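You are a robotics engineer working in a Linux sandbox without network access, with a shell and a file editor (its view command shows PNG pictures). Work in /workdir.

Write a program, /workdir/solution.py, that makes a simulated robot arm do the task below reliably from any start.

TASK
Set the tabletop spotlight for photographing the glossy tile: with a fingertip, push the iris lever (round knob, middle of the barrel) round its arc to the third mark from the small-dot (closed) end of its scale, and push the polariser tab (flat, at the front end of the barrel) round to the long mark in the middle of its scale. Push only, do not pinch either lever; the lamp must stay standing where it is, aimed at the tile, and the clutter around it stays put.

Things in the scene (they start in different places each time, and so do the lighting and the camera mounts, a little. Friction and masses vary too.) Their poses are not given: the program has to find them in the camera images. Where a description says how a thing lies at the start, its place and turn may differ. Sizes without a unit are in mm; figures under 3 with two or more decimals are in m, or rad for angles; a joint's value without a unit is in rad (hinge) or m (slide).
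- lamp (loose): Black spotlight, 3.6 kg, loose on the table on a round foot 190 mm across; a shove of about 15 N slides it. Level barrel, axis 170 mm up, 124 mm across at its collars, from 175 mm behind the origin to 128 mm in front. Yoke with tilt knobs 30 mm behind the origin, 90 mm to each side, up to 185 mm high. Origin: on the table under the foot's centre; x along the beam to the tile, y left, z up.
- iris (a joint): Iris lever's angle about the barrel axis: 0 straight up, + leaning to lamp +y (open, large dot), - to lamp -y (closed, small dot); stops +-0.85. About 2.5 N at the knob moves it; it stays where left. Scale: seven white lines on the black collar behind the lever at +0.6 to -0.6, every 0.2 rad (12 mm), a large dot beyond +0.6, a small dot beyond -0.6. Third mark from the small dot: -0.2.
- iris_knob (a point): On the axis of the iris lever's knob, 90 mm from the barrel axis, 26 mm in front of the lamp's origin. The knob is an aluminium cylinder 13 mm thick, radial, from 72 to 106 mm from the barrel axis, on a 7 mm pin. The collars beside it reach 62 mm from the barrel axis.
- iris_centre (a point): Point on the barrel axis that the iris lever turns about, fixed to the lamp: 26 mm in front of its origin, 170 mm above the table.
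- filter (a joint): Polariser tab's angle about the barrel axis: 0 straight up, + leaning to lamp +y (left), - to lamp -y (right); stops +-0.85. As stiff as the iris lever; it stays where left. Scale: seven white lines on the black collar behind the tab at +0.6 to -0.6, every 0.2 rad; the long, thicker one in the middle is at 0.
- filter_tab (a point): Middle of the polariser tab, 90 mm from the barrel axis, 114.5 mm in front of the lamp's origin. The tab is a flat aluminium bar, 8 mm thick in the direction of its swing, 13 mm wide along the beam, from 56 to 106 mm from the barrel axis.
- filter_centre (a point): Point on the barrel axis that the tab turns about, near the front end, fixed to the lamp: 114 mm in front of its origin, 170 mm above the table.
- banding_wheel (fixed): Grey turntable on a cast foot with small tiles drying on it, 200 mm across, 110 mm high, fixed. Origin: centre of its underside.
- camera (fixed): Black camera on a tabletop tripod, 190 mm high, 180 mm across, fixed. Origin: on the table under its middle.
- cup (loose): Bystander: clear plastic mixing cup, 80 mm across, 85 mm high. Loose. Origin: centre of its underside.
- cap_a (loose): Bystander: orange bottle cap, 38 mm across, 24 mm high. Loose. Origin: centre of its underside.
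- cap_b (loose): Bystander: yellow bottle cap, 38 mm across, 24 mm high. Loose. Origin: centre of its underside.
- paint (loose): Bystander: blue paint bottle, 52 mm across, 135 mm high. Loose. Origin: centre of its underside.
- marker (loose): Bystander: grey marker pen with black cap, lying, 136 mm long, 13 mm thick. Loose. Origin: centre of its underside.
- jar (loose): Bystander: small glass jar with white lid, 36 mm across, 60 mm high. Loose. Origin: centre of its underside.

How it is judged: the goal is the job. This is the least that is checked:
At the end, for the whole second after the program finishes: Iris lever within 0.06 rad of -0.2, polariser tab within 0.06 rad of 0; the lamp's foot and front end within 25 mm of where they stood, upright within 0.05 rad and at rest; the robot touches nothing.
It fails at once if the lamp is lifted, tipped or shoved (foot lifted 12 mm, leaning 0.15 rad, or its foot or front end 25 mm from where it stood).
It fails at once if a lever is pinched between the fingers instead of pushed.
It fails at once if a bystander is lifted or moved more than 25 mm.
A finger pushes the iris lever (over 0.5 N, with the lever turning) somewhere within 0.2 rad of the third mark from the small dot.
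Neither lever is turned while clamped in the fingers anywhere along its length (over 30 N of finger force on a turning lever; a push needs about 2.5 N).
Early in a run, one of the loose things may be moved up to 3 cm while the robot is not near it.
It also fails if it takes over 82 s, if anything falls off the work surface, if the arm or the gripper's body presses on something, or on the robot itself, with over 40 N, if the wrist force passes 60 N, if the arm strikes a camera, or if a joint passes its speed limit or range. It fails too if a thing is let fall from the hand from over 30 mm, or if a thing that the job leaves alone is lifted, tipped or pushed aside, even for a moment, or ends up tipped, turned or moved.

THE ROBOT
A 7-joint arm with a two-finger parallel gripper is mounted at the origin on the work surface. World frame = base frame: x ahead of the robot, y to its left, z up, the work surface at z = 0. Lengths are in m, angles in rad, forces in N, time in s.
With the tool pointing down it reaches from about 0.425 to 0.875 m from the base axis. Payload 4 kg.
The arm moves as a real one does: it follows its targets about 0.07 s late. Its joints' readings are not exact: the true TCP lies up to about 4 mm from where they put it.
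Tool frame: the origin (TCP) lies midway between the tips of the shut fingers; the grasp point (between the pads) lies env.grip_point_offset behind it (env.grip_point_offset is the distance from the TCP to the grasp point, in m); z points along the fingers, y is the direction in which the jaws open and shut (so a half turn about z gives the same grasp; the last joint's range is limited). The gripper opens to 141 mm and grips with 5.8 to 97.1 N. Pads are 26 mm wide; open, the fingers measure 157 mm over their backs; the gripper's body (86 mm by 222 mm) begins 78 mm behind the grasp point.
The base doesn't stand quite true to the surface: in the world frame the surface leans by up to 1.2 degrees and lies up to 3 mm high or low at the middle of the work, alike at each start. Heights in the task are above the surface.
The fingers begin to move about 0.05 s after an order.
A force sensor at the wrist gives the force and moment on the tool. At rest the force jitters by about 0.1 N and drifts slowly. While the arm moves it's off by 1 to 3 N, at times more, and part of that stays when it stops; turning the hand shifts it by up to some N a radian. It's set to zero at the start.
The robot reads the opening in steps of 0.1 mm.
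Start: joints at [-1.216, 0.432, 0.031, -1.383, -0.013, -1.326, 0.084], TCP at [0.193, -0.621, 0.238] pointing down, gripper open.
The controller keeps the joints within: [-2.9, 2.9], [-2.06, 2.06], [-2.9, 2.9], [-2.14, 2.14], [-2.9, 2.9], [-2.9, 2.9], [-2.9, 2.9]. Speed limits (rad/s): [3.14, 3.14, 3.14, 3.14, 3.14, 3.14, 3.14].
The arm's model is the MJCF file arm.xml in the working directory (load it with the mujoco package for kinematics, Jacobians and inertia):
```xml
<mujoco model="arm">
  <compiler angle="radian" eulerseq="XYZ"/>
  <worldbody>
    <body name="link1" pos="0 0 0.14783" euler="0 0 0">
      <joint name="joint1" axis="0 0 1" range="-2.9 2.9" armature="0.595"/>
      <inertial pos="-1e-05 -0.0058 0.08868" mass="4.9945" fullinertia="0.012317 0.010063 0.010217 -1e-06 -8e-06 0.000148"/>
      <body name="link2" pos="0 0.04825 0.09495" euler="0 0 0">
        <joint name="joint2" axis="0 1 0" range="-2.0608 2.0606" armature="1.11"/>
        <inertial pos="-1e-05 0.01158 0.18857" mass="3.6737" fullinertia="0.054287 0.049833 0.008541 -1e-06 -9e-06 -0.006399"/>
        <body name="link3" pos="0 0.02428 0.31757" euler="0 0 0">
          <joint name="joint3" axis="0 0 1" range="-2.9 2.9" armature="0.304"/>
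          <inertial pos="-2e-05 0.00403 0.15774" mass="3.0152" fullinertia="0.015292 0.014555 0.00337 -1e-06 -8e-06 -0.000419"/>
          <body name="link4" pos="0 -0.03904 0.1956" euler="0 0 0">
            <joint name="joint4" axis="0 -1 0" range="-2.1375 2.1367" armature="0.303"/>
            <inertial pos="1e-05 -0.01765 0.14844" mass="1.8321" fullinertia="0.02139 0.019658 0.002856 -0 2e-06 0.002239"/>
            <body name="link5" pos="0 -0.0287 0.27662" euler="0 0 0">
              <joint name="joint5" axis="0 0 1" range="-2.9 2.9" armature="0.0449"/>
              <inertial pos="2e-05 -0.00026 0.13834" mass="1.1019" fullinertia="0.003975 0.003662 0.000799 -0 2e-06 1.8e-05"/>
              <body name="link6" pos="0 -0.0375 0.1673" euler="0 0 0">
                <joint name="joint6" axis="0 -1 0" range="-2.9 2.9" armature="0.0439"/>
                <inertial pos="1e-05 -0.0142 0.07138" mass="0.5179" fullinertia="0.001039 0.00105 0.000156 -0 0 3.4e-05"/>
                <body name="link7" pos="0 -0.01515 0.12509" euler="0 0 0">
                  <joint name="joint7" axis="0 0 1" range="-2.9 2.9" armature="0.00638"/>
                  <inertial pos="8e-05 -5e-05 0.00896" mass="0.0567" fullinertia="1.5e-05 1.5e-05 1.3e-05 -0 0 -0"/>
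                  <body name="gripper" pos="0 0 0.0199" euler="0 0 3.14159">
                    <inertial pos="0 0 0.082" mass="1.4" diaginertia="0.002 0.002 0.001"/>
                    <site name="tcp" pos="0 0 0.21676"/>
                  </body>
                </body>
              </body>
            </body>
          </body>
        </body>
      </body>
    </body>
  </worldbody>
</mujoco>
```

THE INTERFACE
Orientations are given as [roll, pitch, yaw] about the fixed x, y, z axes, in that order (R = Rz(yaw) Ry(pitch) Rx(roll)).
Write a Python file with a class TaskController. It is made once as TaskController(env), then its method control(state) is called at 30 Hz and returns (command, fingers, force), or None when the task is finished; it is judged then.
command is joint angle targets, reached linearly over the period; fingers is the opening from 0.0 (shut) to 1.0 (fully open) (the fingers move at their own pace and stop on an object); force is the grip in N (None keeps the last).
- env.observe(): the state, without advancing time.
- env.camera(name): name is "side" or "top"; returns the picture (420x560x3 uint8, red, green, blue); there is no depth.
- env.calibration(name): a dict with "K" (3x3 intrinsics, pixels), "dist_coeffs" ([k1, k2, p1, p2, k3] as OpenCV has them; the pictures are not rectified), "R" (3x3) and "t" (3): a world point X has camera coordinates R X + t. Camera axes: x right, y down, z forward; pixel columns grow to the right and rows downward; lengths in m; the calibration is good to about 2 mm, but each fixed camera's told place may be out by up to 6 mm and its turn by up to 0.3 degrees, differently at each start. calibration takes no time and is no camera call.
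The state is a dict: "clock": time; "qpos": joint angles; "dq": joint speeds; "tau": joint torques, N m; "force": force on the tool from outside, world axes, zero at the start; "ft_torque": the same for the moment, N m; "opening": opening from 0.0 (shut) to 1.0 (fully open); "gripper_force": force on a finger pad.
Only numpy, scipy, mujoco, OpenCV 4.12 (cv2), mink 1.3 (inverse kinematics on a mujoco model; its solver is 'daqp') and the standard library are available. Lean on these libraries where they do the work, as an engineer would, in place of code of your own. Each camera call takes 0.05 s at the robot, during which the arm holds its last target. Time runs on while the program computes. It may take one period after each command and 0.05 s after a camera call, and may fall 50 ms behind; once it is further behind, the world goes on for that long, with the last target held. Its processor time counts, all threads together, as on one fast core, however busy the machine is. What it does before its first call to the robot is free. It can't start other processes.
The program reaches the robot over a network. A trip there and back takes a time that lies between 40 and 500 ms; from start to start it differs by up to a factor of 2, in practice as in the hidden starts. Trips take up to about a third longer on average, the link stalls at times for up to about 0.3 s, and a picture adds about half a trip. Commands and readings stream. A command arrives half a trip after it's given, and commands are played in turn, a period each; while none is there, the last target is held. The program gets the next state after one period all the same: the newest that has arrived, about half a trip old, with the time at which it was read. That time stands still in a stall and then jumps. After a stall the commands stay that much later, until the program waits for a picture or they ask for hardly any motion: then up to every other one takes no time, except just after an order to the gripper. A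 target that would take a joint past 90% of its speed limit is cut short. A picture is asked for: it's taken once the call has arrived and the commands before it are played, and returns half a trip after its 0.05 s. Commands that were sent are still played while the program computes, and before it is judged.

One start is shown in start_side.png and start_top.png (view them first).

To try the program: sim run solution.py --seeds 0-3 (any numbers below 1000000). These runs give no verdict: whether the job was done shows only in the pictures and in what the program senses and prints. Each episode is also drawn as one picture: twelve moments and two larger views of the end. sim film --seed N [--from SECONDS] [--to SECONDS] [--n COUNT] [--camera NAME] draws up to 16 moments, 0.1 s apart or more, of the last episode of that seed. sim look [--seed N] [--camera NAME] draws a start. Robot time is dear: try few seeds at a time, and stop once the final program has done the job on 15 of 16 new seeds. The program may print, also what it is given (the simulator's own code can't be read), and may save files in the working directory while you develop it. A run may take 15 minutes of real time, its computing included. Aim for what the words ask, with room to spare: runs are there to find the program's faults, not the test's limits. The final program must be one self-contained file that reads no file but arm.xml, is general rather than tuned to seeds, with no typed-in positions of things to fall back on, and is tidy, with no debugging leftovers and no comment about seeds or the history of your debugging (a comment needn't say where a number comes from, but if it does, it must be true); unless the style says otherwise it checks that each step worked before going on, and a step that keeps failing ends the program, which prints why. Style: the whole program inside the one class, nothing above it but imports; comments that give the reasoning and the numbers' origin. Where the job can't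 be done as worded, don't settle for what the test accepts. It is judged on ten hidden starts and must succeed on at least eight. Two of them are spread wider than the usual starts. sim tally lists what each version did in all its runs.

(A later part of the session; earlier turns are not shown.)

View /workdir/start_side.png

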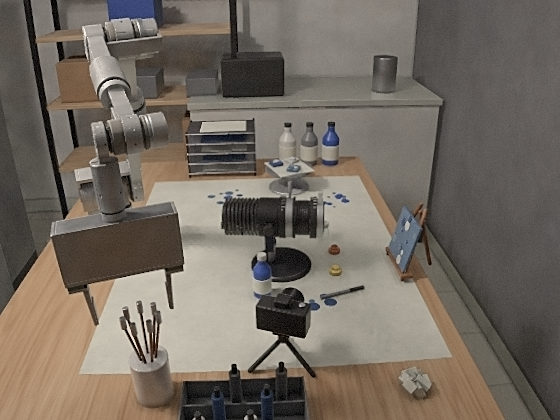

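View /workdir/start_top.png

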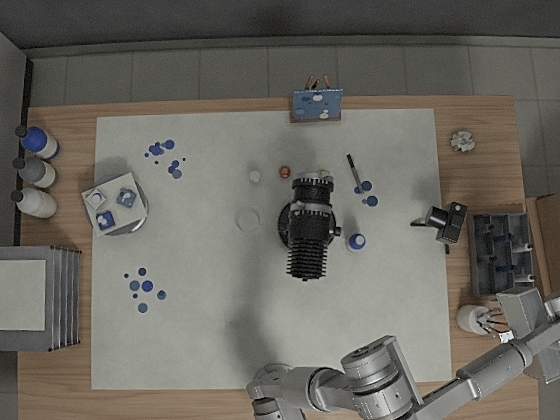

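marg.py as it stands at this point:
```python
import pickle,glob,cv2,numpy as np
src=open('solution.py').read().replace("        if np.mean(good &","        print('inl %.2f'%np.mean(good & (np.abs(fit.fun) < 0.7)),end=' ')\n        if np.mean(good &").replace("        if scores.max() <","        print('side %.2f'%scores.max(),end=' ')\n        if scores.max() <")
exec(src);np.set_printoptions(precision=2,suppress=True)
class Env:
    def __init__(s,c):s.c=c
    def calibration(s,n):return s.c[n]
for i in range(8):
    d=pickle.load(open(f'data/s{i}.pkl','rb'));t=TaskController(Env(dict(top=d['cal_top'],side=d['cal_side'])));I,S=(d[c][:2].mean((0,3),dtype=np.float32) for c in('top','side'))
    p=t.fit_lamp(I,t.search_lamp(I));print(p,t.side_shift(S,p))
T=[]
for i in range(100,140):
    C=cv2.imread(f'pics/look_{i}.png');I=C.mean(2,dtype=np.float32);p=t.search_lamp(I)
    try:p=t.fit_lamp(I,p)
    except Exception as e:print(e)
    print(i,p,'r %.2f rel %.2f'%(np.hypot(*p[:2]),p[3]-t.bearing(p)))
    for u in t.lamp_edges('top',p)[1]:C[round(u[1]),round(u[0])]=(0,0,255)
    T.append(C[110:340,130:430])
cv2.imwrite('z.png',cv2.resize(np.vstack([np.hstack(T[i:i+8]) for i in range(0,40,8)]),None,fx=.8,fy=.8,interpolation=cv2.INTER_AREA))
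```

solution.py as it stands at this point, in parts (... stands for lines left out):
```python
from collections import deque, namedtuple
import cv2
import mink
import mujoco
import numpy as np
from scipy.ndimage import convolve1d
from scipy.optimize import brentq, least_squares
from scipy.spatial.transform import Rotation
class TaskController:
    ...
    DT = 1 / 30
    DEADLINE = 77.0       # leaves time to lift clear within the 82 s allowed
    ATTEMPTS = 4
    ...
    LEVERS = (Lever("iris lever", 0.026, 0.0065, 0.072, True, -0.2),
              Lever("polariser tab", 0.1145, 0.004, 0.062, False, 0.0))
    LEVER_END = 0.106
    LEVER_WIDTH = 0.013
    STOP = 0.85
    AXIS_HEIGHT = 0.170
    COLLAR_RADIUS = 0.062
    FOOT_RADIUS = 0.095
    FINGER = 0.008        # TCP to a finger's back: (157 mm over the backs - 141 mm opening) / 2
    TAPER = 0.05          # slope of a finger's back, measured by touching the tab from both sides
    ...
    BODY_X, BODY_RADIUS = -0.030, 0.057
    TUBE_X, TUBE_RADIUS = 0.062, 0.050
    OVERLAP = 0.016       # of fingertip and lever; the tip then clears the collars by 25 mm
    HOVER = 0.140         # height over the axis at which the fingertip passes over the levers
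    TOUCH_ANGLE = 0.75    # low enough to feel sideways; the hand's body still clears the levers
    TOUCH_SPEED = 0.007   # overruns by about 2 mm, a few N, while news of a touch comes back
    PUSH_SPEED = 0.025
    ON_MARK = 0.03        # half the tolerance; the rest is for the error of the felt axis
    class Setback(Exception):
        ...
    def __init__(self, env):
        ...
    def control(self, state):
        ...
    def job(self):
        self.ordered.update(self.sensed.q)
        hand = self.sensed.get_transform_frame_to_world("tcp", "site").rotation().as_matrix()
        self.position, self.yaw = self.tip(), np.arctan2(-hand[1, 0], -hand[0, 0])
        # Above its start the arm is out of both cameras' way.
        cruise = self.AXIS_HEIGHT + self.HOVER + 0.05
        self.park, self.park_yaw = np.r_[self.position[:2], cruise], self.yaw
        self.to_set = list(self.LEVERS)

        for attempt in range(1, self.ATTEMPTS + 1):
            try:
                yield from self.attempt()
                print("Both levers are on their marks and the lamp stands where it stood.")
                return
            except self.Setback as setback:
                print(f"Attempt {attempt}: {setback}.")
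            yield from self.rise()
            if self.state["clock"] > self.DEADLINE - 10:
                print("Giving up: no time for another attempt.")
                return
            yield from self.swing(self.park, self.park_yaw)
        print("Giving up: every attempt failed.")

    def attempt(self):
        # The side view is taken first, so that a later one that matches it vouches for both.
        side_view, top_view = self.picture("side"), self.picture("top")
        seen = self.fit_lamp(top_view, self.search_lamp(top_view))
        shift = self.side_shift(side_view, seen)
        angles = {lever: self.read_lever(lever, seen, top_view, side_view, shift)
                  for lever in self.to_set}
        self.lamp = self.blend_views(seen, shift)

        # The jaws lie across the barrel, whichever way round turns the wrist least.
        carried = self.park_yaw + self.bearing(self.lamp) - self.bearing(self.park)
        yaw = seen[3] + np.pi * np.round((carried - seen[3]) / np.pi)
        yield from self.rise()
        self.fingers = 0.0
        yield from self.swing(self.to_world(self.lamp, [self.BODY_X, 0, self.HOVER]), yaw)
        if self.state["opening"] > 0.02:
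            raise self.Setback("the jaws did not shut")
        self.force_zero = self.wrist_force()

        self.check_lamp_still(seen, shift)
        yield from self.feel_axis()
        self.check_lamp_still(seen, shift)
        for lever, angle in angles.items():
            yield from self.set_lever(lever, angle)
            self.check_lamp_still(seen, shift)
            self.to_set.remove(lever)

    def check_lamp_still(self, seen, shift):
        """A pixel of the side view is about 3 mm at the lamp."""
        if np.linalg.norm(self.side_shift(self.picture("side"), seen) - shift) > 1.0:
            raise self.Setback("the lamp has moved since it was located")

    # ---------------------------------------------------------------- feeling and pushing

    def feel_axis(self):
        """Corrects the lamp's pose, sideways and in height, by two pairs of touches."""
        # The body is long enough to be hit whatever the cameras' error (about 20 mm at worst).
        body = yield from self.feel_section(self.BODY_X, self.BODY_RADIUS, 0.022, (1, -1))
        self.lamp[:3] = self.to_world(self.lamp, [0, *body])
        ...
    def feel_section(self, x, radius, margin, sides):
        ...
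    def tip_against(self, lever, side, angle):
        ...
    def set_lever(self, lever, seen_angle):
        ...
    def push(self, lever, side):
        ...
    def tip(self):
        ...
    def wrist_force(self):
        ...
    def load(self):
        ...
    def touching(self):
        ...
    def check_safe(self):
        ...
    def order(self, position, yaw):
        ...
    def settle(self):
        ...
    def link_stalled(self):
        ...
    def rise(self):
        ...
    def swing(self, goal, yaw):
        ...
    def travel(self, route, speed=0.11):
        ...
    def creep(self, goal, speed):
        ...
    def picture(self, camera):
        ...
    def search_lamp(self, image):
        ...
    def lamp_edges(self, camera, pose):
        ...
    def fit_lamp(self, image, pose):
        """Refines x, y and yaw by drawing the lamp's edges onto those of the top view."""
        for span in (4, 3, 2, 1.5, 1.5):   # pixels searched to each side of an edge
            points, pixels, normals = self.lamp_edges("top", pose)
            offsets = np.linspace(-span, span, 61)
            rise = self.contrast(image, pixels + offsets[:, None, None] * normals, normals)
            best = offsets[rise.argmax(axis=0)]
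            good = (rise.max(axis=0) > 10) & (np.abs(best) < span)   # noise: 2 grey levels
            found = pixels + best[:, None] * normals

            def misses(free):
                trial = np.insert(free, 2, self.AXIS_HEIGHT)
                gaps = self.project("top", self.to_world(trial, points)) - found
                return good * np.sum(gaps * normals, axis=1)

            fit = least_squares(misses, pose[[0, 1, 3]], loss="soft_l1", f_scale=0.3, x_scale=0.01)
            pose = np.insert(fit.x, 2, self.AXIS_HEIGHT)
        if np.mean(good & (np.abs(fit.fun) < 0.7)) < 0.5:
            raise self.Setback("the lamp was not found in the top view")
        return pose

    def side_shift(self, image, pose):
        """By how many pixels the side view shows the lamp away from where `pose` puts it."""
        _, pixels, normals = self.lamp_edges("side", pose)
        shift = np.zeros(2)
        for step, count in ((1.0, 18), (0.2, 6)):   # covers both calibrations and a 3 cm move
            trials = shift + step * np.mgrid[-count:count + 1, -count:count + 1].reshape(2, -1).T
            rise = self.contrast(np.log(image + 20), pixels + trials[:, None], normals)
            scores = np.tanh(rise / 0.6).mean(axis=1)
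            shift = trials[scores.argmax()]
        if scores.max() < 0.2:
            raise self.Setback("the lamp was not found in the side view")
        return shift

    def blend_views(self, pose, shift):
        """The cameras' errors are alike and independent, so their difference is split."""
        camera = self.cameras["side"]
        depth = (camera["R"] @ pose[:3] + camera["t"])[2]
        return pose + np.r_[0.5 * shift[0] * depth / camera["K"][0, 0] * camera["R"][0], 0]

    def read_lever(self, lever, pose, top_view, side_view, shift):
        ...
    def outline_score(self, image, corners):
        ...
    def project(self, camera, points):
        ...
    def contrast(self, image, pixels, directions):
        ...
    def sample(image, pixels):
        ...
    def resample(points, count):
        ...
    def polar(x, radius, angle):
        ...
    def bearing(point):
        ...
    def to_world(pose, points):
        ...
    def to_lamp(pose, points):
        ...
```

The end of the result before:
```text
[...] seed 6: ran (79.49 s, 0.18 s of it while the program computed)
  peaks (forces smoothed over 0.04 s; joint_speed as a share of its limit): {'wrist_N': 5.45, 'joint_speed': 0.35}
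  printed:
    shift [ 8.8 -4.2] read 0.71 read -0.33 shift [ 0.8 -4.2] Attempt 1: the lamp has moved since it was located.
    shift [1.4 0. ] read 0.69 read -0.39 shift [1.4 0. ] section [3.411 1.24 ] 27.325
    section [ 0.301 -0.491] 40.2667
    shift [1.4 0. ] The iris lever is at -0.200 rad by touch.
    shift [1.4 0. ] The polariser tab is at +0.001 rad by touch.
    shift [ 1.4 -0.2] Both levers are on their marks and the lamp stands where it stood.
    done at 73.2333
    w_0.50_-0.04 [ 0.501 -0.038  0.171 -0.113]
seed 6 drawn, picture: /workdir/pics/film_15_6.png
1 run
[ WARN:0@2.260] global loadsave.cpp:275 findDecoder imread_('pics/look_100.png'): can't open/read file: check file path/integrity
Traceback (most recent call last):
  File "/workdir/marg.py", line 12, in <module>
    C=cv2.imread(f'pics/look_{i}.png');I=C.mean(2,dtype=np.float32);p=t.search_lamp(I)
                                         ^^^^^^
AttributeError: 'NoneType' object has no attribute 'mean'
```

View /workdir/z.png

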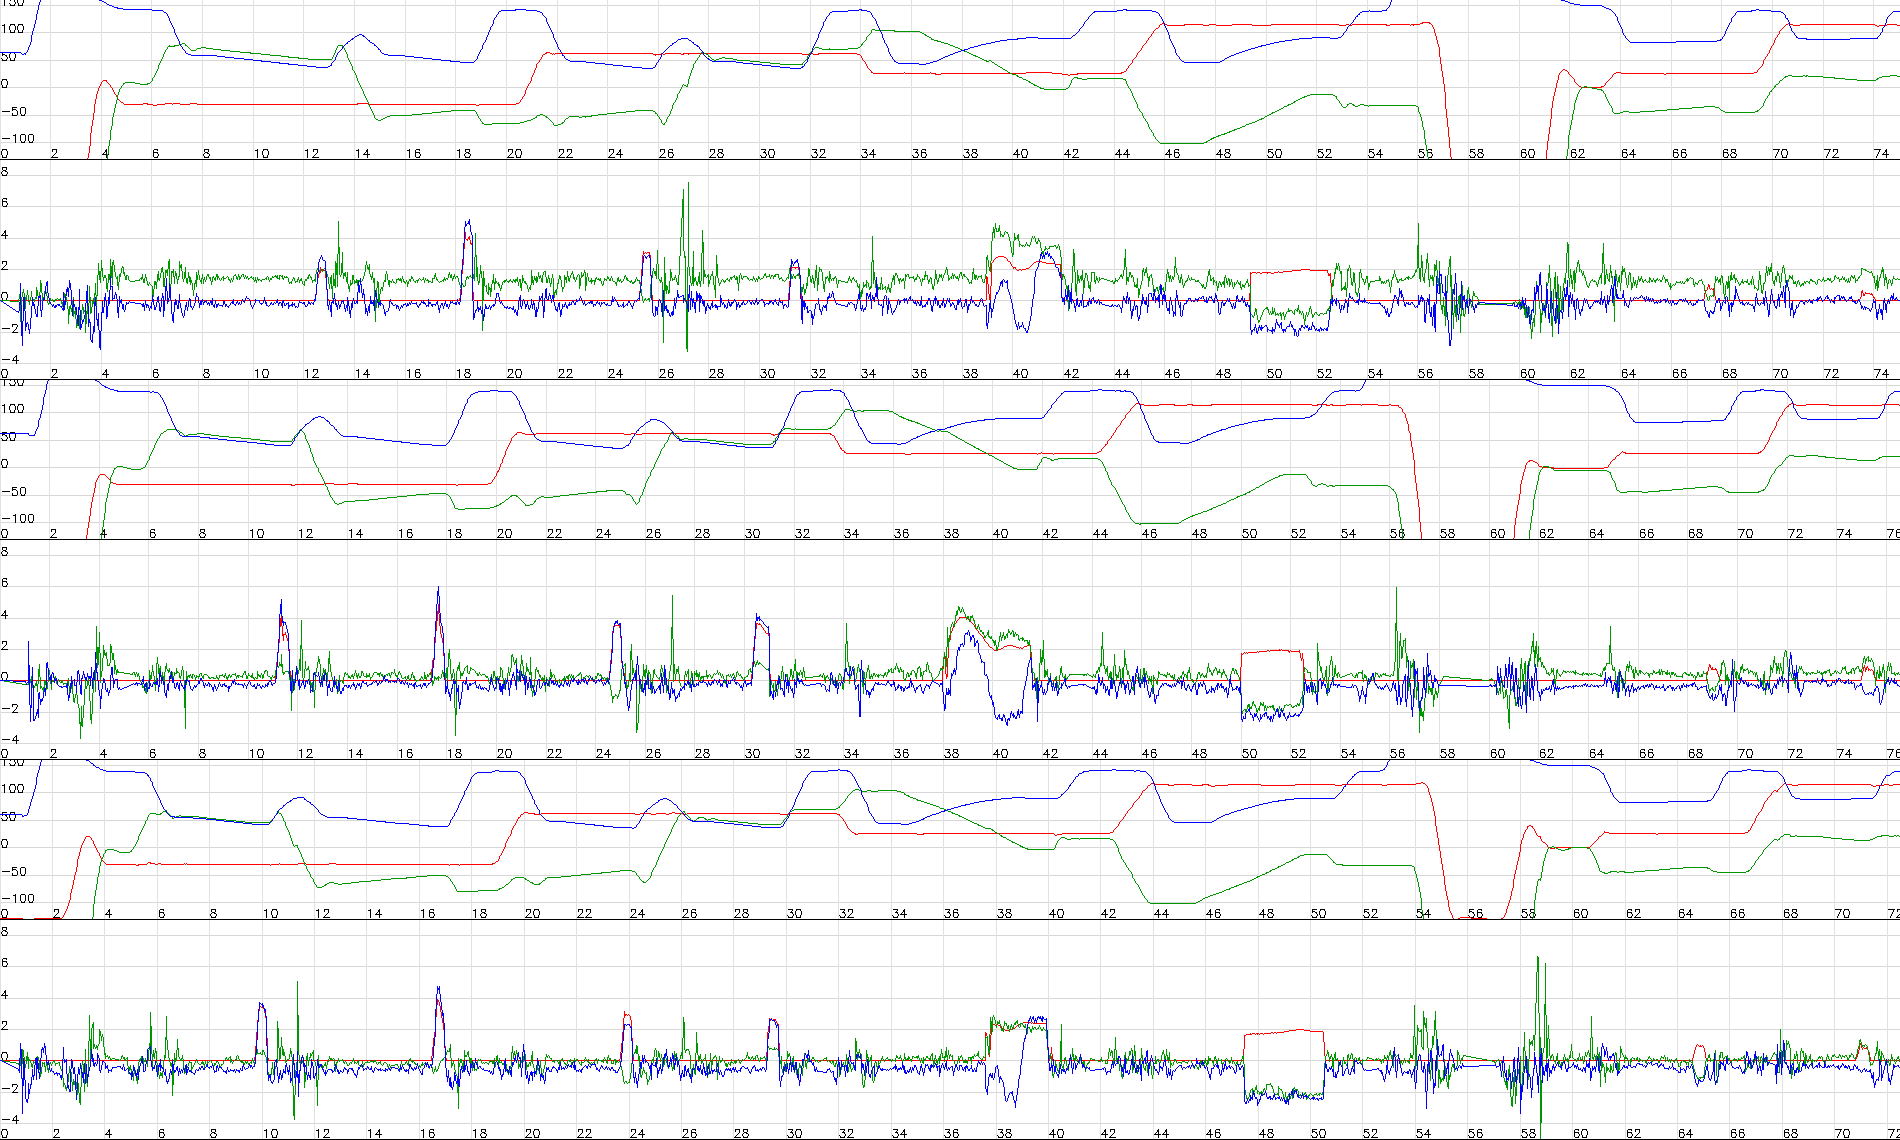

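```bash
cd /workdir; ls -t pics | head -60 | tr '\n' ' '; sim look --seed 100 --camera top
```

```text
film_15_6.png look_42.png look_41.png look_40.png look_39.png look_38.png look_37.png look_36.png look_35.png look_34.png look_33.png look_32.png look_31.png look_30.png look_29.png look_28.png look_27.png look_26.png look_25.png look_24.png look_23.png look_22.png look_21.png look_20.png look_19.png look_18.png look_17.png look_16.png look_15.png look_14.png look_13.png look_12.png look_11.png look_10.png look_9.png look_8.png look_7.png look_6.png look_5.png look_4.png look_3.png film_14_3.png film_14_2.png film_14_1.png film_14_0.png film_10_1.png film_10_0.png look_2.png look_1.png picture: /workdir/pics/look_43.png
```

```bash
cd /workdir; sed -i 's/look_{i}/look_{i-97}/' marg.py; python marg.py | tail -n +9
```

View /workdir/z.png

```text
inl 0.77 100 [ 0.53  0.06  0.17 -0.36] r 0.53 rel -0.47
inl 0.72 101 [ 0.57 -0.04  0.17  0.1 ] r 0.57 rel 0.16
inl 0.68 102 [0.43 0.01 0.17 0.23] r 0.43 rel 0.20
inl 0.75 103 [ 0.48 -0.06  0.17 -0.17] r 0.49 rel -0.04
inl 0.73 104 [ 0.54  0.08  0.17 -0.31] r 0.54 rel -0.45
inl 0.73 105 [0.52 0.13 0.17 0.02] r 0.53 rel -0.23
inl 0.64 106 [ 0.56 -0.11  0.17  0.03] r 0.57 rel 0.22
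inl 0.65 107 [0.52 0.02 0.17 0.25] r 0.53 rel 0.20
inl 0.80 108 [ 0.52  0.04  0.17 -0.13] r 0.52 rel -0.21
inl 0.67 109 [ 0.51  0.12  0.17 -0.14] r 0.52 rel -0.37
inl 0.68 110 [0.54 0.   0.17 0.03] r 0.54 rel 0.03
inl 0.67 111 [ 0.42 -0.05  0.17  0.4 ] r 0.43 rel 0.52
inl 0.74 112 [ 0.43  0.1   0.17 -0.41] r 0.44 rel -0.64
inl 0.62 113 [ 0.42 -0.03  0.17  0.19] r 0.42 rel 0.26
inl 0.68 114 [ 0.54 -0.08  0.17  0.2 ] r 0.54 rel 0.35
inl 0.72 115 [0.54 0.04 0.17 0.34] r 0.54 rel 0.26
inl 0.68 116 [0.59 0.17 0.17 0.96] r 0.61 rel 0.68
inl 0.74 117 [ 0.53 -0.08  0.17 -0.09] r 0.53 rel 0.06
inl 0.73 118 [ 0.55  0.11  0.17 -0.2 ] r 0.56 rel -0.39
inl 0.75 119 [ 0.55  0.06  0.17 -0.29] r 0.55 rel -0.40
inl 0.75 120 [ 0.54 -0.09  0.17  0.18] r 0.55 rel 0.35
inl 0.72 121 [ 0.5  -0.03  0.17  0.11] r 0.50 rel 0.17
inl 0.71 122 [ 0.55 -0.07  0.17 -0.21] r 0.55 rel -0.07
inl 0.66 123 [ 0.52 -0.09  0.17 -0.25] r 0.53 rel -0.08
inl 0.68 124 [0.53 0.08 0.17 0.26] r 0.53 rel 0.12
inl 0.77 125 [ 0.55  0.01  0.17 -0.23] r 0.55 rel -0.24
inl 0.70 126 [0.52 0.02 0.17 0.48] r 0.52 rel 0.43
inl 0.68 127 [ 0.41 -0.02  0.17  0.32] r 0.41 rel 0.37
inl 0.70 128 [ 0.53  0.02  0.17 -0.06] r 0.53 rel -0.09
inl 0.66 129 [ 0.52 -0.16  0.17  0.67] r 0.54 rel 0.98
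inl 0.64 130 [ 0.43 -0.03  0.17 -0.28] r 0.43 rel -0.22
inl 0.73 131 [ 0.53  0.03  0.17 -0.3 ] r 0.53 rel -0.36
inl 0.76 132 [0.42 0.11 0.17 0.9 ] r 0.43 rel 0.64
inl 0.57 133 [0.53 0.   0.17 0.1 ] r 0.53 rel 0.10
inl 0.74 134 [0.55 0.03 0.17 0.29] r 0.55 rel 0.24
inl 0.82 135 [ 0.51 -0.03  0.17  0.85] r 0.51 rel 0.91
inl 0.67 136 [ 0.45 -0.01  0.17  0.07] r 0.45 rel 0.10
inl 0.63 137 [ 0.55 -0.05  0.17  0.16] r 0.56 rel 0.26
inl 0.71 138 [ 0.46  0.06  0.17 -0.14] r 0.46 rel -0.27
inl 0.77 139 [ 0.56  0.07  0.17 -0.69] r 0.56 rel -0.82
```

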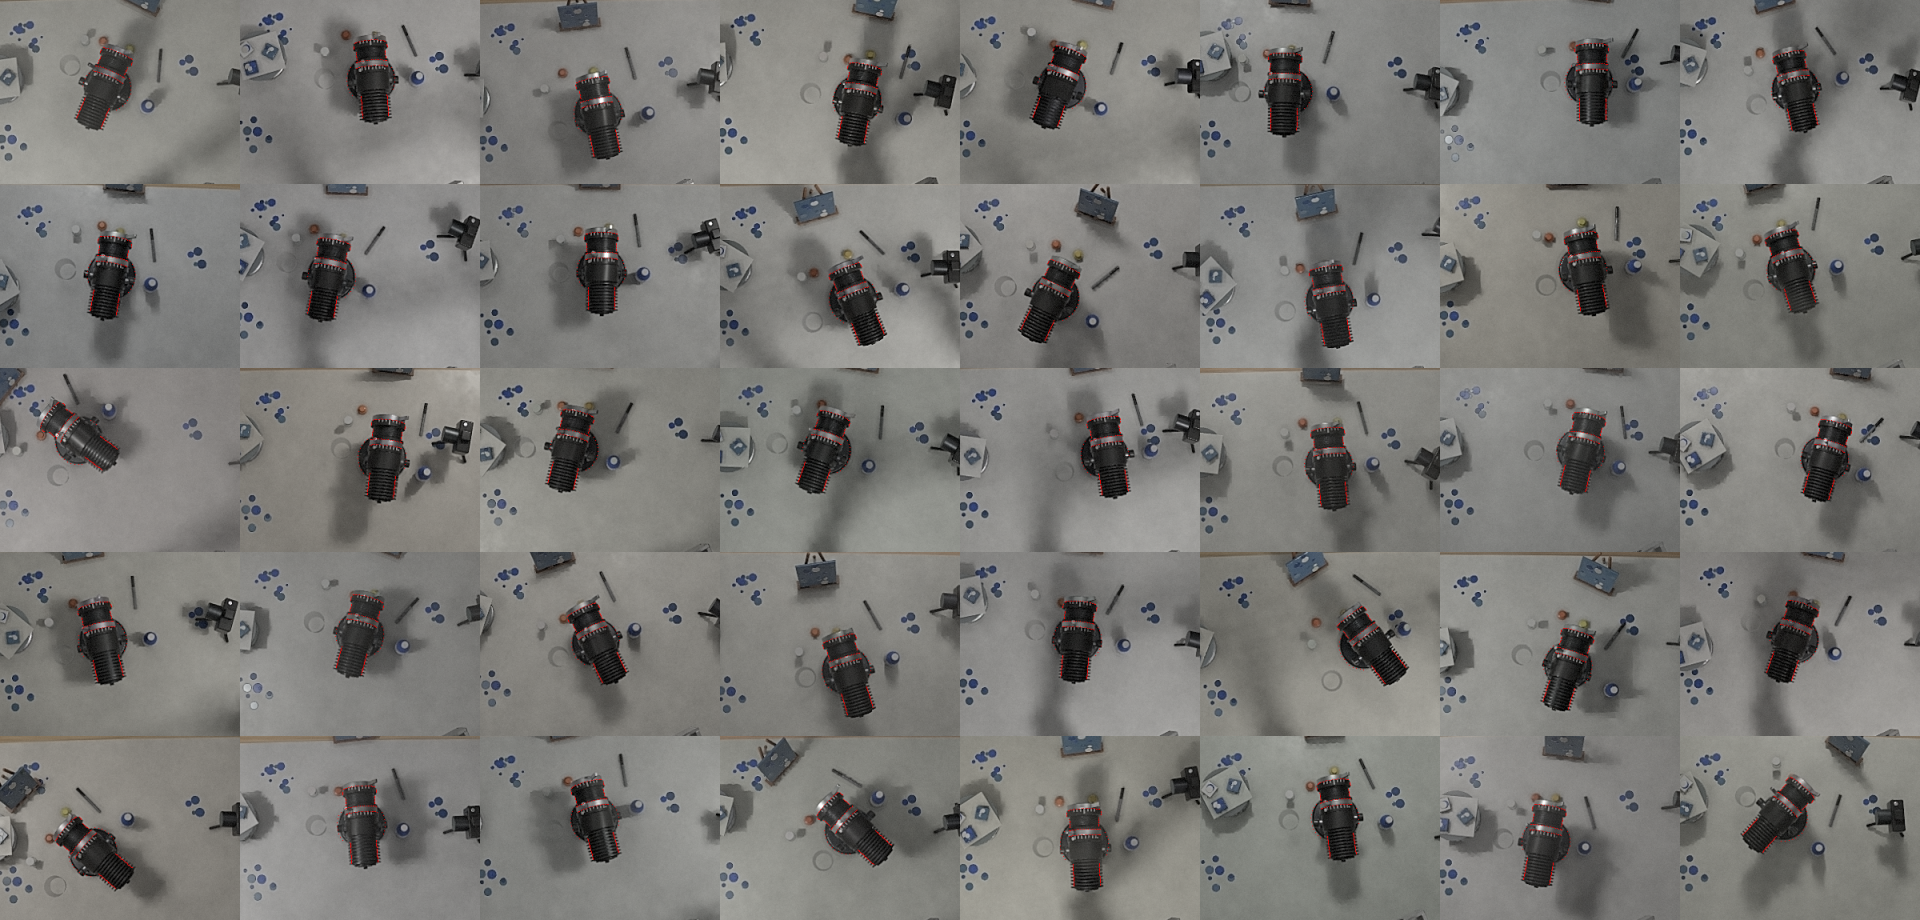

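```bash
cd /workdir; cat > neg.py <<'E'
exec(open('marg.py').read().split('for i in range(8)')[0])
for i in range(0,8,2):
    d=pickle.load(open(f'data/s{i}.pkl','rb'));t=TaskController(Env(dict(top=d['cal_top'],side=d['cal_side'])));I,S=(d[c][:2].mean((0,3),dtype=np.float32) for c in('top','side'))
    p=t.search_lamp(I)
    for q in([0,0,0,np.pi],[-.06,0,0,np.pi],[.04,0,0,0],[0,.04,0,0],[-.15,-.6,0,0]):
        try:t.fit_lamp(I,p+q)
        except t.Setback:pass
    try:t.side_shift(S,p+[-.3,0,0,0])
    except t.Setback:pass
    print()
E
python neg.py
mk(){ cat solution.py wrap.py | sed "s/^        if scores.max() </        print('(%.2f)'%scores.max(),end='')\n&/" > dev.py; }; mk; sim run dev.py --seeds 116,129,132 ; python ev.py
```

View /workdir/top.png

View /workdir/z.png

```text
inl 0.35 inl 0.23 inl 0.16 inl 0.19 inl 0.14 side 0.05 
inl 0.30 inl 0.34 inl 0.28 inl 0.21 inl 0.22 side 0.10 
inl 0.29 inl 0.28 inl 0.30 inl 0.16 inl 0.17 side 0.05 
inl 0.26 inl 0.36 inl 0.25 inl 0.24 inl 0.19 side 0.10 
seed 116: ran (62.0 s, 0.11 s of it while the program computed)
  peaks (forces smoothed over 0.04 s; joint_speed as a share of its limit): {'wrist_N': 4.37, 'joint_speed': 0.38}
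  printed:
    (0.31)shift [2.8 3. ] read 0.43 read -0.37 (0.32)shift [2.8 3.2] section [ 0.124 -1.98 ] 20.2167
    section [ 0.114 -1.379] 33.2833
    (0.33)shift [2.8 3. ] The iris lever is at -0.200 rad by touch.
    (0.36)shift [2.8 3. ] The polariser tab is at -0.000 rad by touch.
    (0.35)shift [2.8 3. ] Both levers are on their marks and the lamp stands where it stood.
    done at 54.6917
    w_0.58_0.15 [0.583 0.152 0.168 0.907]
seed 129: ran (83.23 s, 0.13 s of it while the program computed)
  peaks (forces smoothed over 0.04 s; joint_speed as a share of its limit): {'wrist_N': 7.99, 'joint_speed': 0.31}
  printed:
    (0.29)shift [-0.2  1.8] read 0.57 read -0.35 (0.29)shift [-0.4  1.6] section [0.241 3.549] 18.2
    section [-0.526 -1.479] 31.275
    (0.28)shift [-0.2  1.8] The iris lever is at -0.203 rad by touch.
    (0.29)shift [0.4 3.2] Attempt 1: the lamp has moved since it was located.
    (0.30)shift [0.4 3.2] read -0.17 read -0.31 (0.30)shift [0.6 3.2] section [1.042 3.64 ] 62.7917
    section [-0.386 -1.555] 76.3333
    (0.30)shift [0.6 3.2] Attempt 2: time has run out.
    Giving up: no time for another attempt.
    done at 78.15
    w_0.52_-0.16 [ 0.516 -0.157  0.174  0.623]
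seed 132: ran (60.89 s, 0.08 s of it while the program computed)
  peaks (forces smoothed over 0.04 s; joint_speed as a share of its limit): {'wrist_N': 6.29, 'joint_speed': 0.38}
  printed:
    (0.40)shift [-2.6  0.6] read 0.63 read -0.39 (0.41)shift [-2.6  0.6] section [ 3.105 -0.405] 19.4917
    section [-0.019 -1.4  ] 32.7833
    (0.39)shift [-2.6  0.6] The iris lever is at -0.202 rad by touch.
    (0.43)shift [-2.6  0.8] The polariser tab is at -0.006 rad by touch.
    (0.45)shift [-2.6  0.8] Both levers are on their marks and the lamp stands where it stood.
    done at 54.15
    w_0.44_0.11 [0.44  0.11  0.17  0.842]
seed 116 drawn, picture: /workdir/pics/film_18_116.png
seed 129 drawn, picture: /workdir/pics/film_18_129.png
seed 132 drawn, picture: /workdir/pics/film_18_132.png
3 run
data/w_0.44_0.11.pkl moved mm [ 0.029 -0.074  0.     0.687] scale/iris/scale/tab [0.01  0.015 0.01  0.   ]
data/w_0.50_-0.04.pkl moved mm [-0.003 -0.153  0.    -0.863] scale/iris/scale/tab [0.036 0.02  0.036 0.   ]
data/w_0.52_-0.16.pkl moved mm [ 0.216 -0.137  0.    -0.249] scale/iris/scale/tab [ 0.02   0.02   0.024 -0.09 ]
data/w_0.58_0.15.pkl moved mm [ 0.049 -0.081  0.     1.098] scale/iris/scale/tab [0.012 0.025 0.008 0.01 ]
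[ 0.019  0.02   0.019 -0.02 ] [0.01  0.004 0.011 0.041]
```

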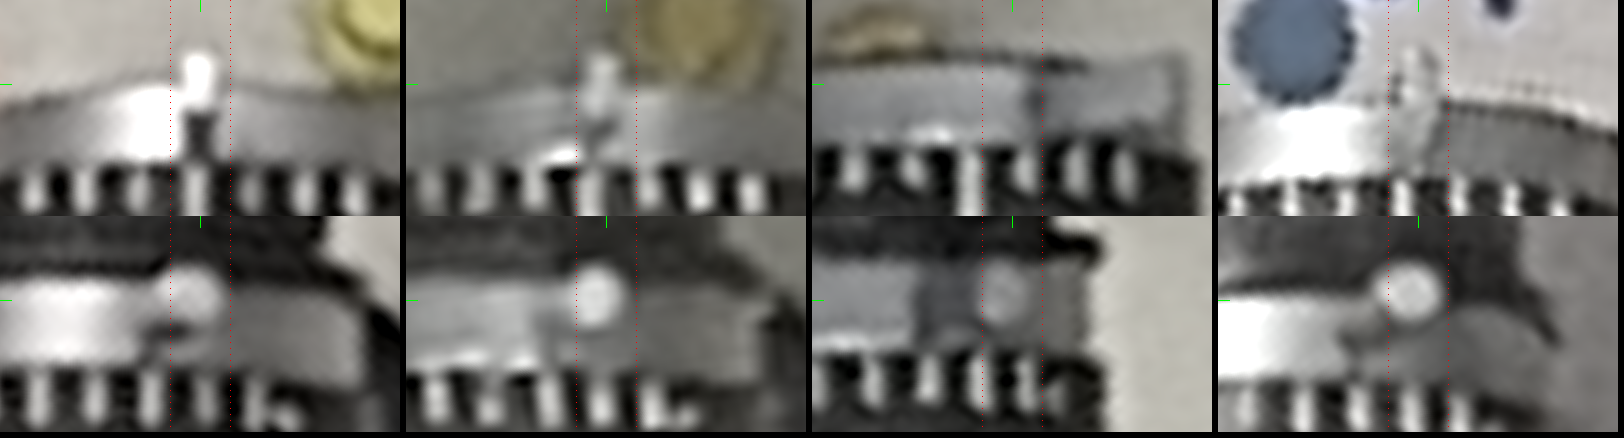

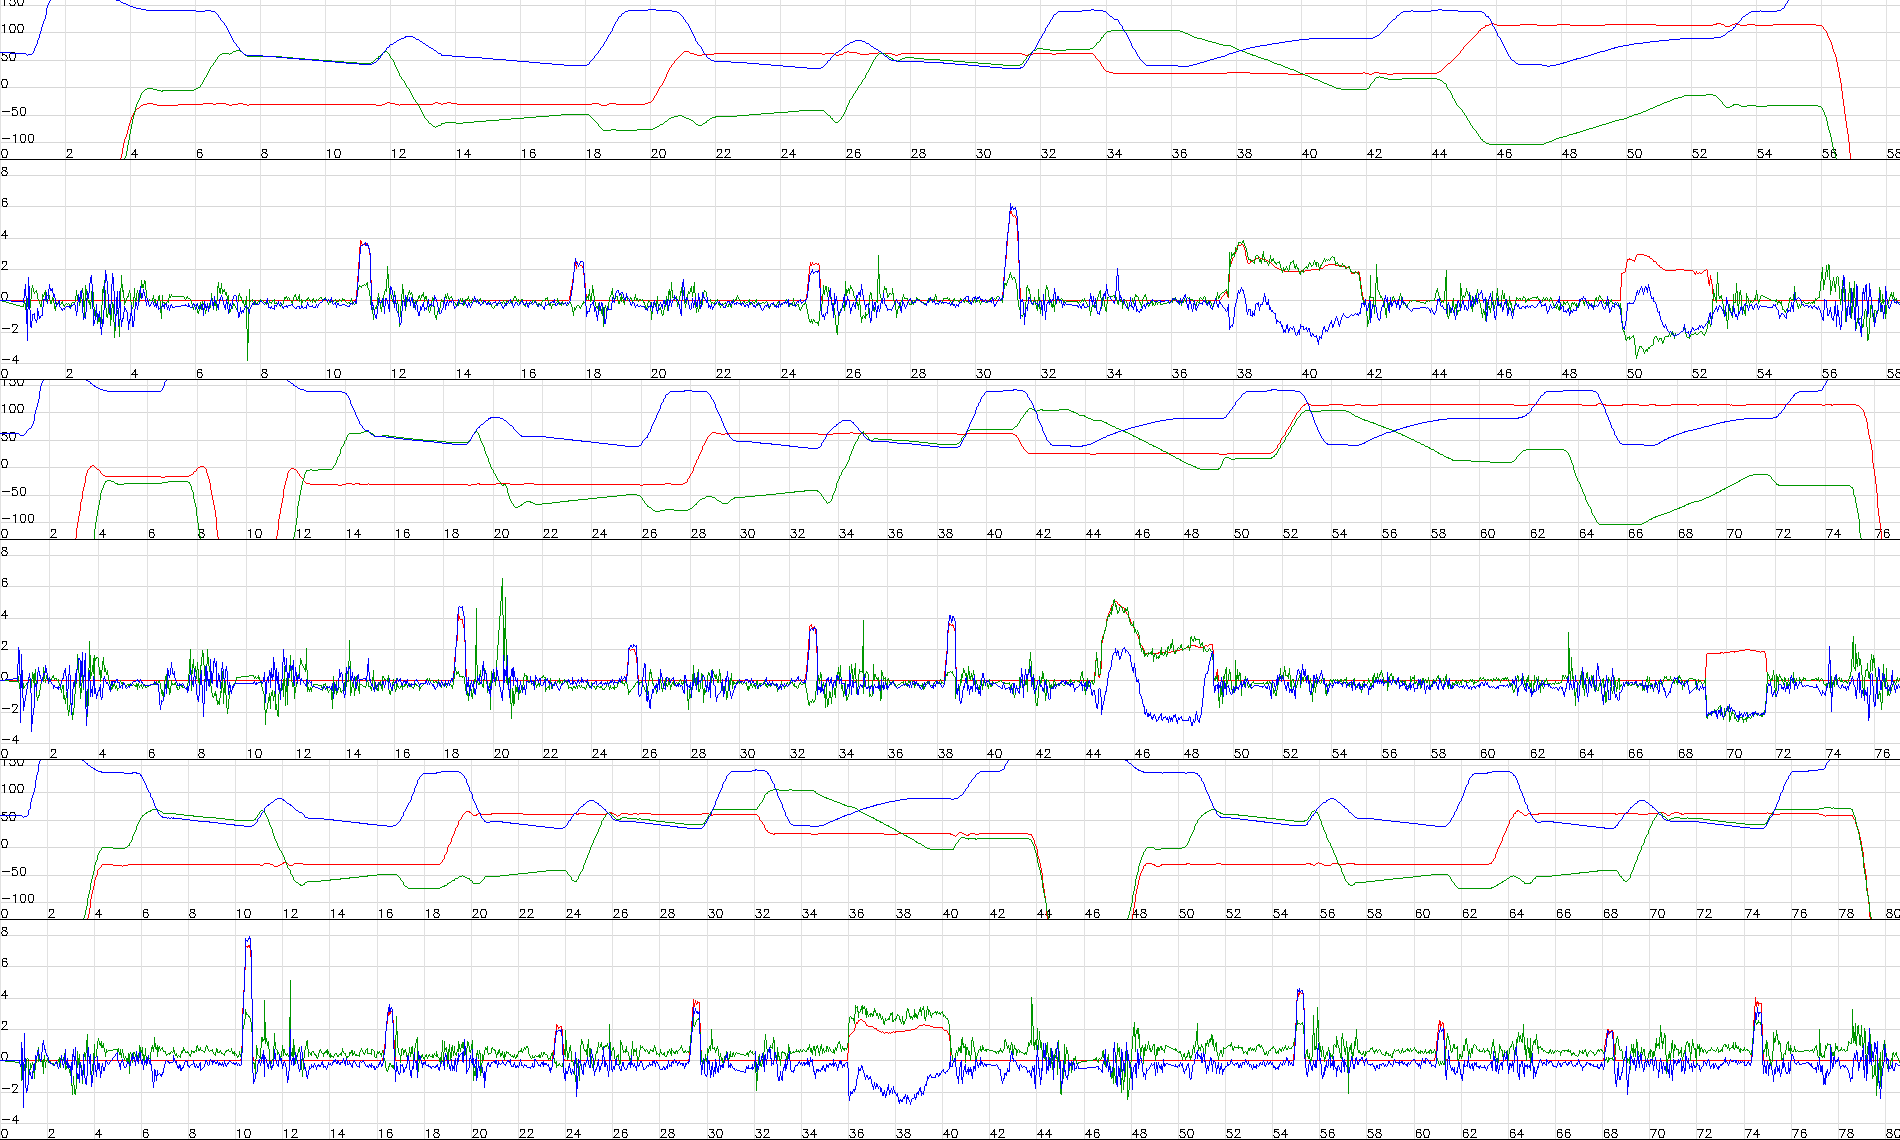

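```bash
cd /workdir; python - <<'E'
s=open('solution.py').read()
a=s.index("    def check_lamp_still");b=s.index("    # ---------------------------------------------------------------- feeling")
s=s[:a]+'''    def check_lamp_still(self, side_view, mask):
        """Matches the barrel in the earlier side view, where a pixel is about 3 mm, to a new one."""
        zoom, margin = 2, 12   # half-pixel steps, over a little more than a 3 cm move
        x, y, width, height = cv2.boundingRect(mask)

        def cut(image, border):
            size = (width + 2 * border, height + 2 * border)
            patch = cv2.getRectSubPix(image, size, (x + (width - 1) / 2, y + (height - 1) / 2))
            return cv2.resize(patch, None, fx=zoom, fy=zoom)

        def detail(image):   # drops the arm's soft shadow
            return image / (cv2.GaussianBlur(image, (0, 0), 2) + 20)

        scores = cv2.matchTemplate(cut(detail(self.picture("side")), margin),
                                   cut(detail(side_view), 0), cv2.TM_CCOEFF_NORMED,
                                   mask=cut(mask, 0))
        moved = np.array(cv2.minMaxLoc(scores)[3]) / zoom - margin
        if np.linalg.norm(moved) >= 1.0:
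            raise self.Setback("the lamp has moved since it was located")

'''+s[b:]
s=s.replace("self.check_lamp_still(seen, shift)","self.check_lamp_still(side_view, mask)")
s=s.replace("        self.lamp = self.blend_views(seen, shift)\n","        mask = self.barrel_mask(side_view, seen, shift)\n        self.lamp = self.blend_views(seen, shift)\n")
s=s.replace("    def blend_views",'''    def barrel_mask(self, side_view, pose, shift):
        """The pixels of the side view that show the barrel, from its fins to its front ring."""
        ends = self.polar([[-0.16], [0.11]], self.TUBE_RADIUS, np.linspace(0, 2 * np.pi, 24))
        pixels = self.project("side", self.to_world(pose, ends)).reshape(-1, 2) + shift
        hull = cv2.convexHull(np.round(pixels).astype(np.int32))
        return cv2.fillConvexPoly(np.zeros(side_view.shape, np.uint8), hull, 1)

    def blend_views''')
s=s.replace("""        if np.mean(good & (np.abs(fit.fun) < 0.7)) < 0.5:""","""        # The true pose explains about 70 % of the edge points, a wrong one about 25 %.
        if np.mean(good & (np.abs(fit.fun) < 0.7)) < 0.45:""")
s=s.replace("        if scores.max() < 0.2:","        if scores.max() < 0.15:   # the lamp scores about 0.3 to 0.6, the background up to 0.1")
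open('solution.py','w').write(s)
E
cat > st.py <<'E'
import pickle,glob
exec(open('solution.py').read().replace("        if np.linalg.norm(moved)","        print(moved,'%.2f'%scores.max(),end=' ')\n        if np.linalg.norm(moved)"));np.set_printoptions(precision=2,suppress=True,linewidth=150)
import time
class Env:
    def __init__(s,c):s.c=c
    def calibration(s,n):return s.c[n]
for f in glob.glob('*/w_*.pkl'):
    d=pickle.load(open(f,'rb'));t=TaskController(Env(d['cams']));S,I=d['im'][0][1],d['im'][1][1];p=t.fit_lamp(I,t.search_lamp(I));m=t.barrel_mask(S,p,t.side_shift(S,p))
    J=[j for c,j in d['im'][2:] if c=='side']
    for j in J+[np.roll(J[0],(2,-7),(0,1))]:
        t.picture=lambda c:j;t0=time.process_time()
        try:t.check_lamp_still(S,m)
        except t.Setback:print('MOVED',end=' ')
    print(round(time.process_time()-t0,3))
d=pickle.load(open('data/w_0.50_-0.04.pkl','rb'));L=d['log'];L=L[(L[:,0]>44)&(L[:,0]<47)][::4]
print(np.c_[L[:,0],t.to_lamp(d['pose'],L[:,1:4])*1e3,t.to_lamp(d['pose'],L[:,4:7])*1e3,L[:,7:11]])
E
python st.py
```

```text
[0. 0.] 0.92 [0. 0.] 0.96 [0. 0.] 0.96 [0. 0.] 0.95 [-7.  2.] 0.92 MOVED 0.01
[0. 0.] 0.94 [0. 0.] 0.94 [0. 0.] 0.92 [0. 0.] 0.91 [0. 0.] 0.91 [0. 0.] 0.92 [-7.  2.] 0.94 MOVED 0.013
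[0. 0.] 0.91 [0. 0.] 0.94 [0. 0.] 0.91 [0. 0.] 0.93 [0. 0.] 0.92 [0. 0.] 0.92 [-7.  2.] 0.91 MOVED 0.009
[0. 0.] 0.96 [0. 0.] 0.94 [0. 0.] 0.93 [0. 0.] 0.93 [-7.  2.] 0.96 MOVED 0.011
[0. 0.] 0.94 [0. 0.] 0.96 [0. 0.] 0.97 [0. 0.] 0.97 [-7.  2.] 0.94 MOVED 0.01
[0. 0.] 0.94 [0. 0.] 0.94 [0. 0.] 0.94 [0. 0.] 0.94 [-7.  2.] 0.94 MOVED 0.012
[0. 0.] 0.98 [0. 0.] 0.98 [0. 0.] 0.98 [0. 0.] 0.96 [-7.  2.] 0.98 MOVED 0.013
[0. 0.] 0.96 [0. 0.] 0.97 [0. 0.] 0.96 [0. 0.] 0.96 [-7.  2.] 0.96 MOVED 0.007
[[44.02 26.   87.93 47.01 26.72 92.91 40.93 -0.51 -0.81 -0.13  0.  ]
 [44.15 26.   85.83 49.56 25.48 90.27 42.52 -0.64 -0.27 -0.05  0.  ]
 [44.27 26.   83.65 52.06 24.23 88.   44.19 -0.44  0.08 -0.92  0.  ]
 [44.42 26.   81.41 54.49 24.96 86.18 47.63 -0.88  0.75 -1.13  0.48]
 [44.54 26.   79.1  56.87 25.29 86.22 50.35 -1.05  0.57 -0.6   0.15]
 [44.67 26.   76.73 59.18 25.5  85.5  53.19 -0.75  2.55 -2.17  0.97]
 [44.81 26.   74.3  61.43 25.59 82.46 55.72 -1.09  3.37 -0.66  1.7 ]
 [44.95 26.   71.81 63.6  25.79 79.14 58.55 -1.8   4.39  0.52  2.13]
 [45.08 26.   69.26 65.71 25.82 76.21 61.   -1.51  4.9   1.18  2.4 ]
 [45.21 26.   66.65 67.75 25.85 73.61 63.05 -1.7   4.99  1.78  2.53]
 [45.35 26.   63.99 69.72 25.86 70.74 65.28 -1.88  4.62  1.88  2.45]
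 [45.48 26.   61.27 71.61 25.88 68.22 67.1  -1.61  4.98  1.74  2.38]
 [45.62 26.   58.5  73.43 25.88 65.32 69.08 -1.52  4.82  1.96  2.25]
 [45.74 26.   55.69 75.16 25.88 62.71 70.77 -1.67  4.49  1.78  2.08]
 [45.88 26.   52.82 76.82 25.87 59.86 72.5  -1.25  3.67  1.1   1.86]
 [46.01 26.   49.91 78.4  25.87 56.85 74.22 -1.45  3.28  1.08  1.66]
 [46.15 26.   46.96 79.89 25.86 53.63 75.94 -1.33  3.25  0.11  1.39]
 [46.28 26.   43.96 81.3  25.84 50.61 77.47 -1.12  2.03 -1.02  1.14]
 [46.41 26.   40.93 82.62 25.82 47.81 78.83 -1.06  2.   -2.    0.92]
 [46.55 26.   37.85 83.85 25.88 44.69 80.42 -0.82  1.79 -2.11  0.85]
 [46.68 26.   34.75 85.   25.97 41.79 81.97 -0.93  1.77 -2.39  0.87]
 [46.81 26.   31.61 86.05 26.05 38.99 83.26 -0.84  1.73 -2.16  0.87]
 [46.95 26.   28.44 87.01 26.11 35.76 84.56 -0.68  1.62 -2.48  0.89]]
```

```bash
cd /workdir; python - <<'E'
s=open('solution.py').read()
a=s.index("        for attempt in range(1");b=s.index("    def attempt")
s=s[:a]+'''        for attempt in range(1, self.ATTEMPTS + 1):
            try:
                yield from self.attempt()
            except self.Setback as setback:
                print(f"Attempt {attempt}: {setback}.")
            yield from self.rise()
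            if self.state["clock"] < self.DEADLINE - 2:   # parking takes about 3 s
                yield from self.swing(self.park, self.park_yaw)
            if not self.to_set:
                print("Both levers are on their marks and the lamp stands where it stood.")
                return
            if self.state["clock"] > self.DEADLINE - 40:   # the least that an attempt takes
                print("Giving up: no time for another attempt.")
                return
        print("Giving up: every attempt failed.")

'''+s[b:]
open('solution.py','w').write(s)
E
sim run solution.py --seeds 2000-2003; sim film --seed 2000 --from 200 --to 200 --n 1 --camera top; ls -t pics | head -2;  python -c "
import cv2,glob,os;f=max(glob.glob('pics/*'),key=os.path.getmtime);print(f,cv2.imread(f).shape)"
```

```text
seed 2000: ran (59.08 s, 0.11 s of it while the program computed)
  peaks (forces smoothed over 0.04 s; joint_speed as a share of its limit): {'wrist_N': 5.02, 'joint_speed': 0.36}
  printed:
    The iris lever is at -0.203 rad by touch.
    The polariser tab is at +0.000 rad by touch.
    Both levers are on their marks and the lamp stands where it stood.
seed 2001: ran (59.78 s, 0.12 s of it while the program computed)
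  peaks (forces smoothed over 0.04 s; joint_speed as a share of its limit): {'wrist_N': 5.71, 'joint_speed': 0.33}
  printed:
    The iris lever is at -0.201 rad by touch.
    The polariser tab is at -0.002 rad by touch.
    Both levers are on their marks and the lamp stands where it stood.
seed 2002: ran (59.49 s, 0.11 s of it while the program computed)
  peaks (forces smoothed over 0.04 s; joint_speed as a share of its limit): {'wrist_N': 11.69, 'joint_speed': 0.38}
  printed:
    The iris lever is at -0.204 rad by touch.
    The polariser tab is at +0.001 rad by touch.
    Both levers are on their marks and the lamp stands where it stood.
seed 2003: ran (59.65 s, 0.08 s of it while the program computed)
  peaks (forces smoothed over 0.04 s; joint_speed as a share of its limit): {'wrist_N': 9.21, 'joint_speed': 0.36}
  printed:
    The iris lever is at -0.203 rad by touch.
    The polariser tab is at +0.000 rad by touch.
    Both levers are on their marks and the lamp stands where it stood.
seed 2000 drawn, picture: /workdir/pics/film_22_2000.png
seed 2001 drawn, picture: /workdir/pics/film_22_2001.png
seed 2002 drawn, picture: /workdir/pics/film_22_2002.png
seed 2003 drawn, picture: /workdir/pics/film_22_2003.png
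4 run
picture: /workdir/pics/part_0_2000.png
part_0_2000.png
film_22_2003.png
pics/part_0_2000.png (450, 1200, 3)
```

View /workdir/pics/film_22_2002.png

```bash
cd /workdir; mv data/w_* old/; cat solution.py wrap.py > dev.py; sim run dev.py --seeds 2002; python ev.py
```

View /workdir/z.png

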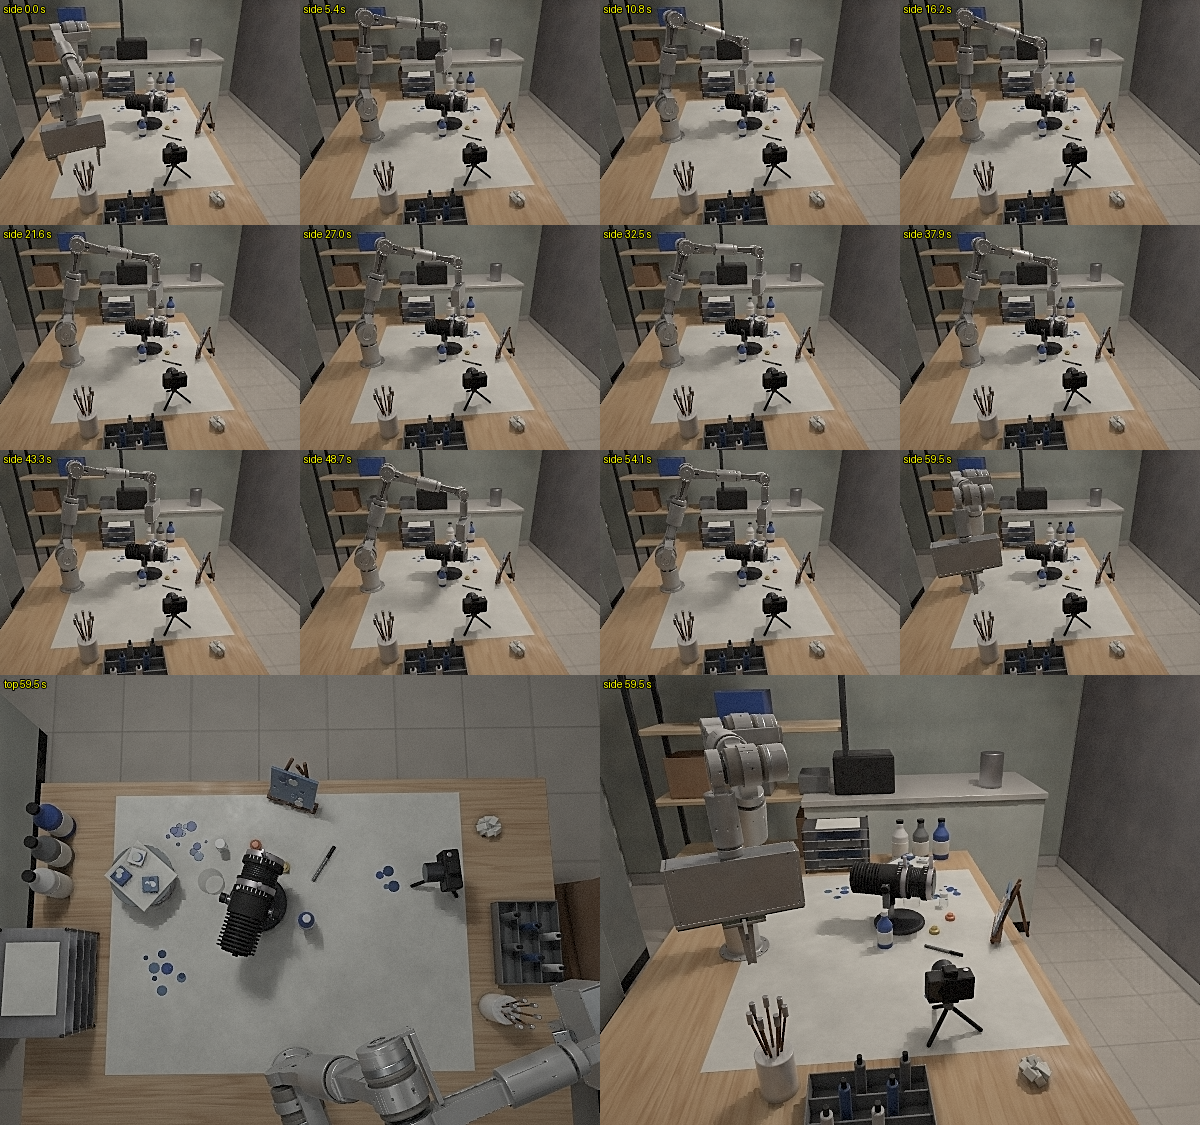

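```text
seed 2002: ran (61.56 s, 0.11 s of it while the program computed)
  peaks (forces smoothed over 0.04 s; joint_speed as a share of its limit): {'wrist_N': 11.69, 'joint_speed': 0.38}
  printed:
    shift [-1.6  2.8] read 0.57 read -0.65 section [-5.772 -1.609] 19.9
    section [ 0.046 -0.118] 32.6667
    The iris lever is at -0.204 rad by touch.
    The polariser tab is at +0.001 rad by touch.
    Both levers are on their marks and the lamp stands where it stood.
    done at 58.0667
    w_0.54_0.12 [ 0.536  0.123  0.168 -0.312]
seed 2002 drawn, picture: /workdir/pics/film_23_2002.png
1 run
data/w_0.54_0.12.pkl moved mm [-0.092 -0.005  0.     0.018] scale/iris/scale/tab [ 0.028  0.015  0.028 -0.005]
[ 0.028  0.015  0.028 -0.005] [0. 0. 0. 0.]
```

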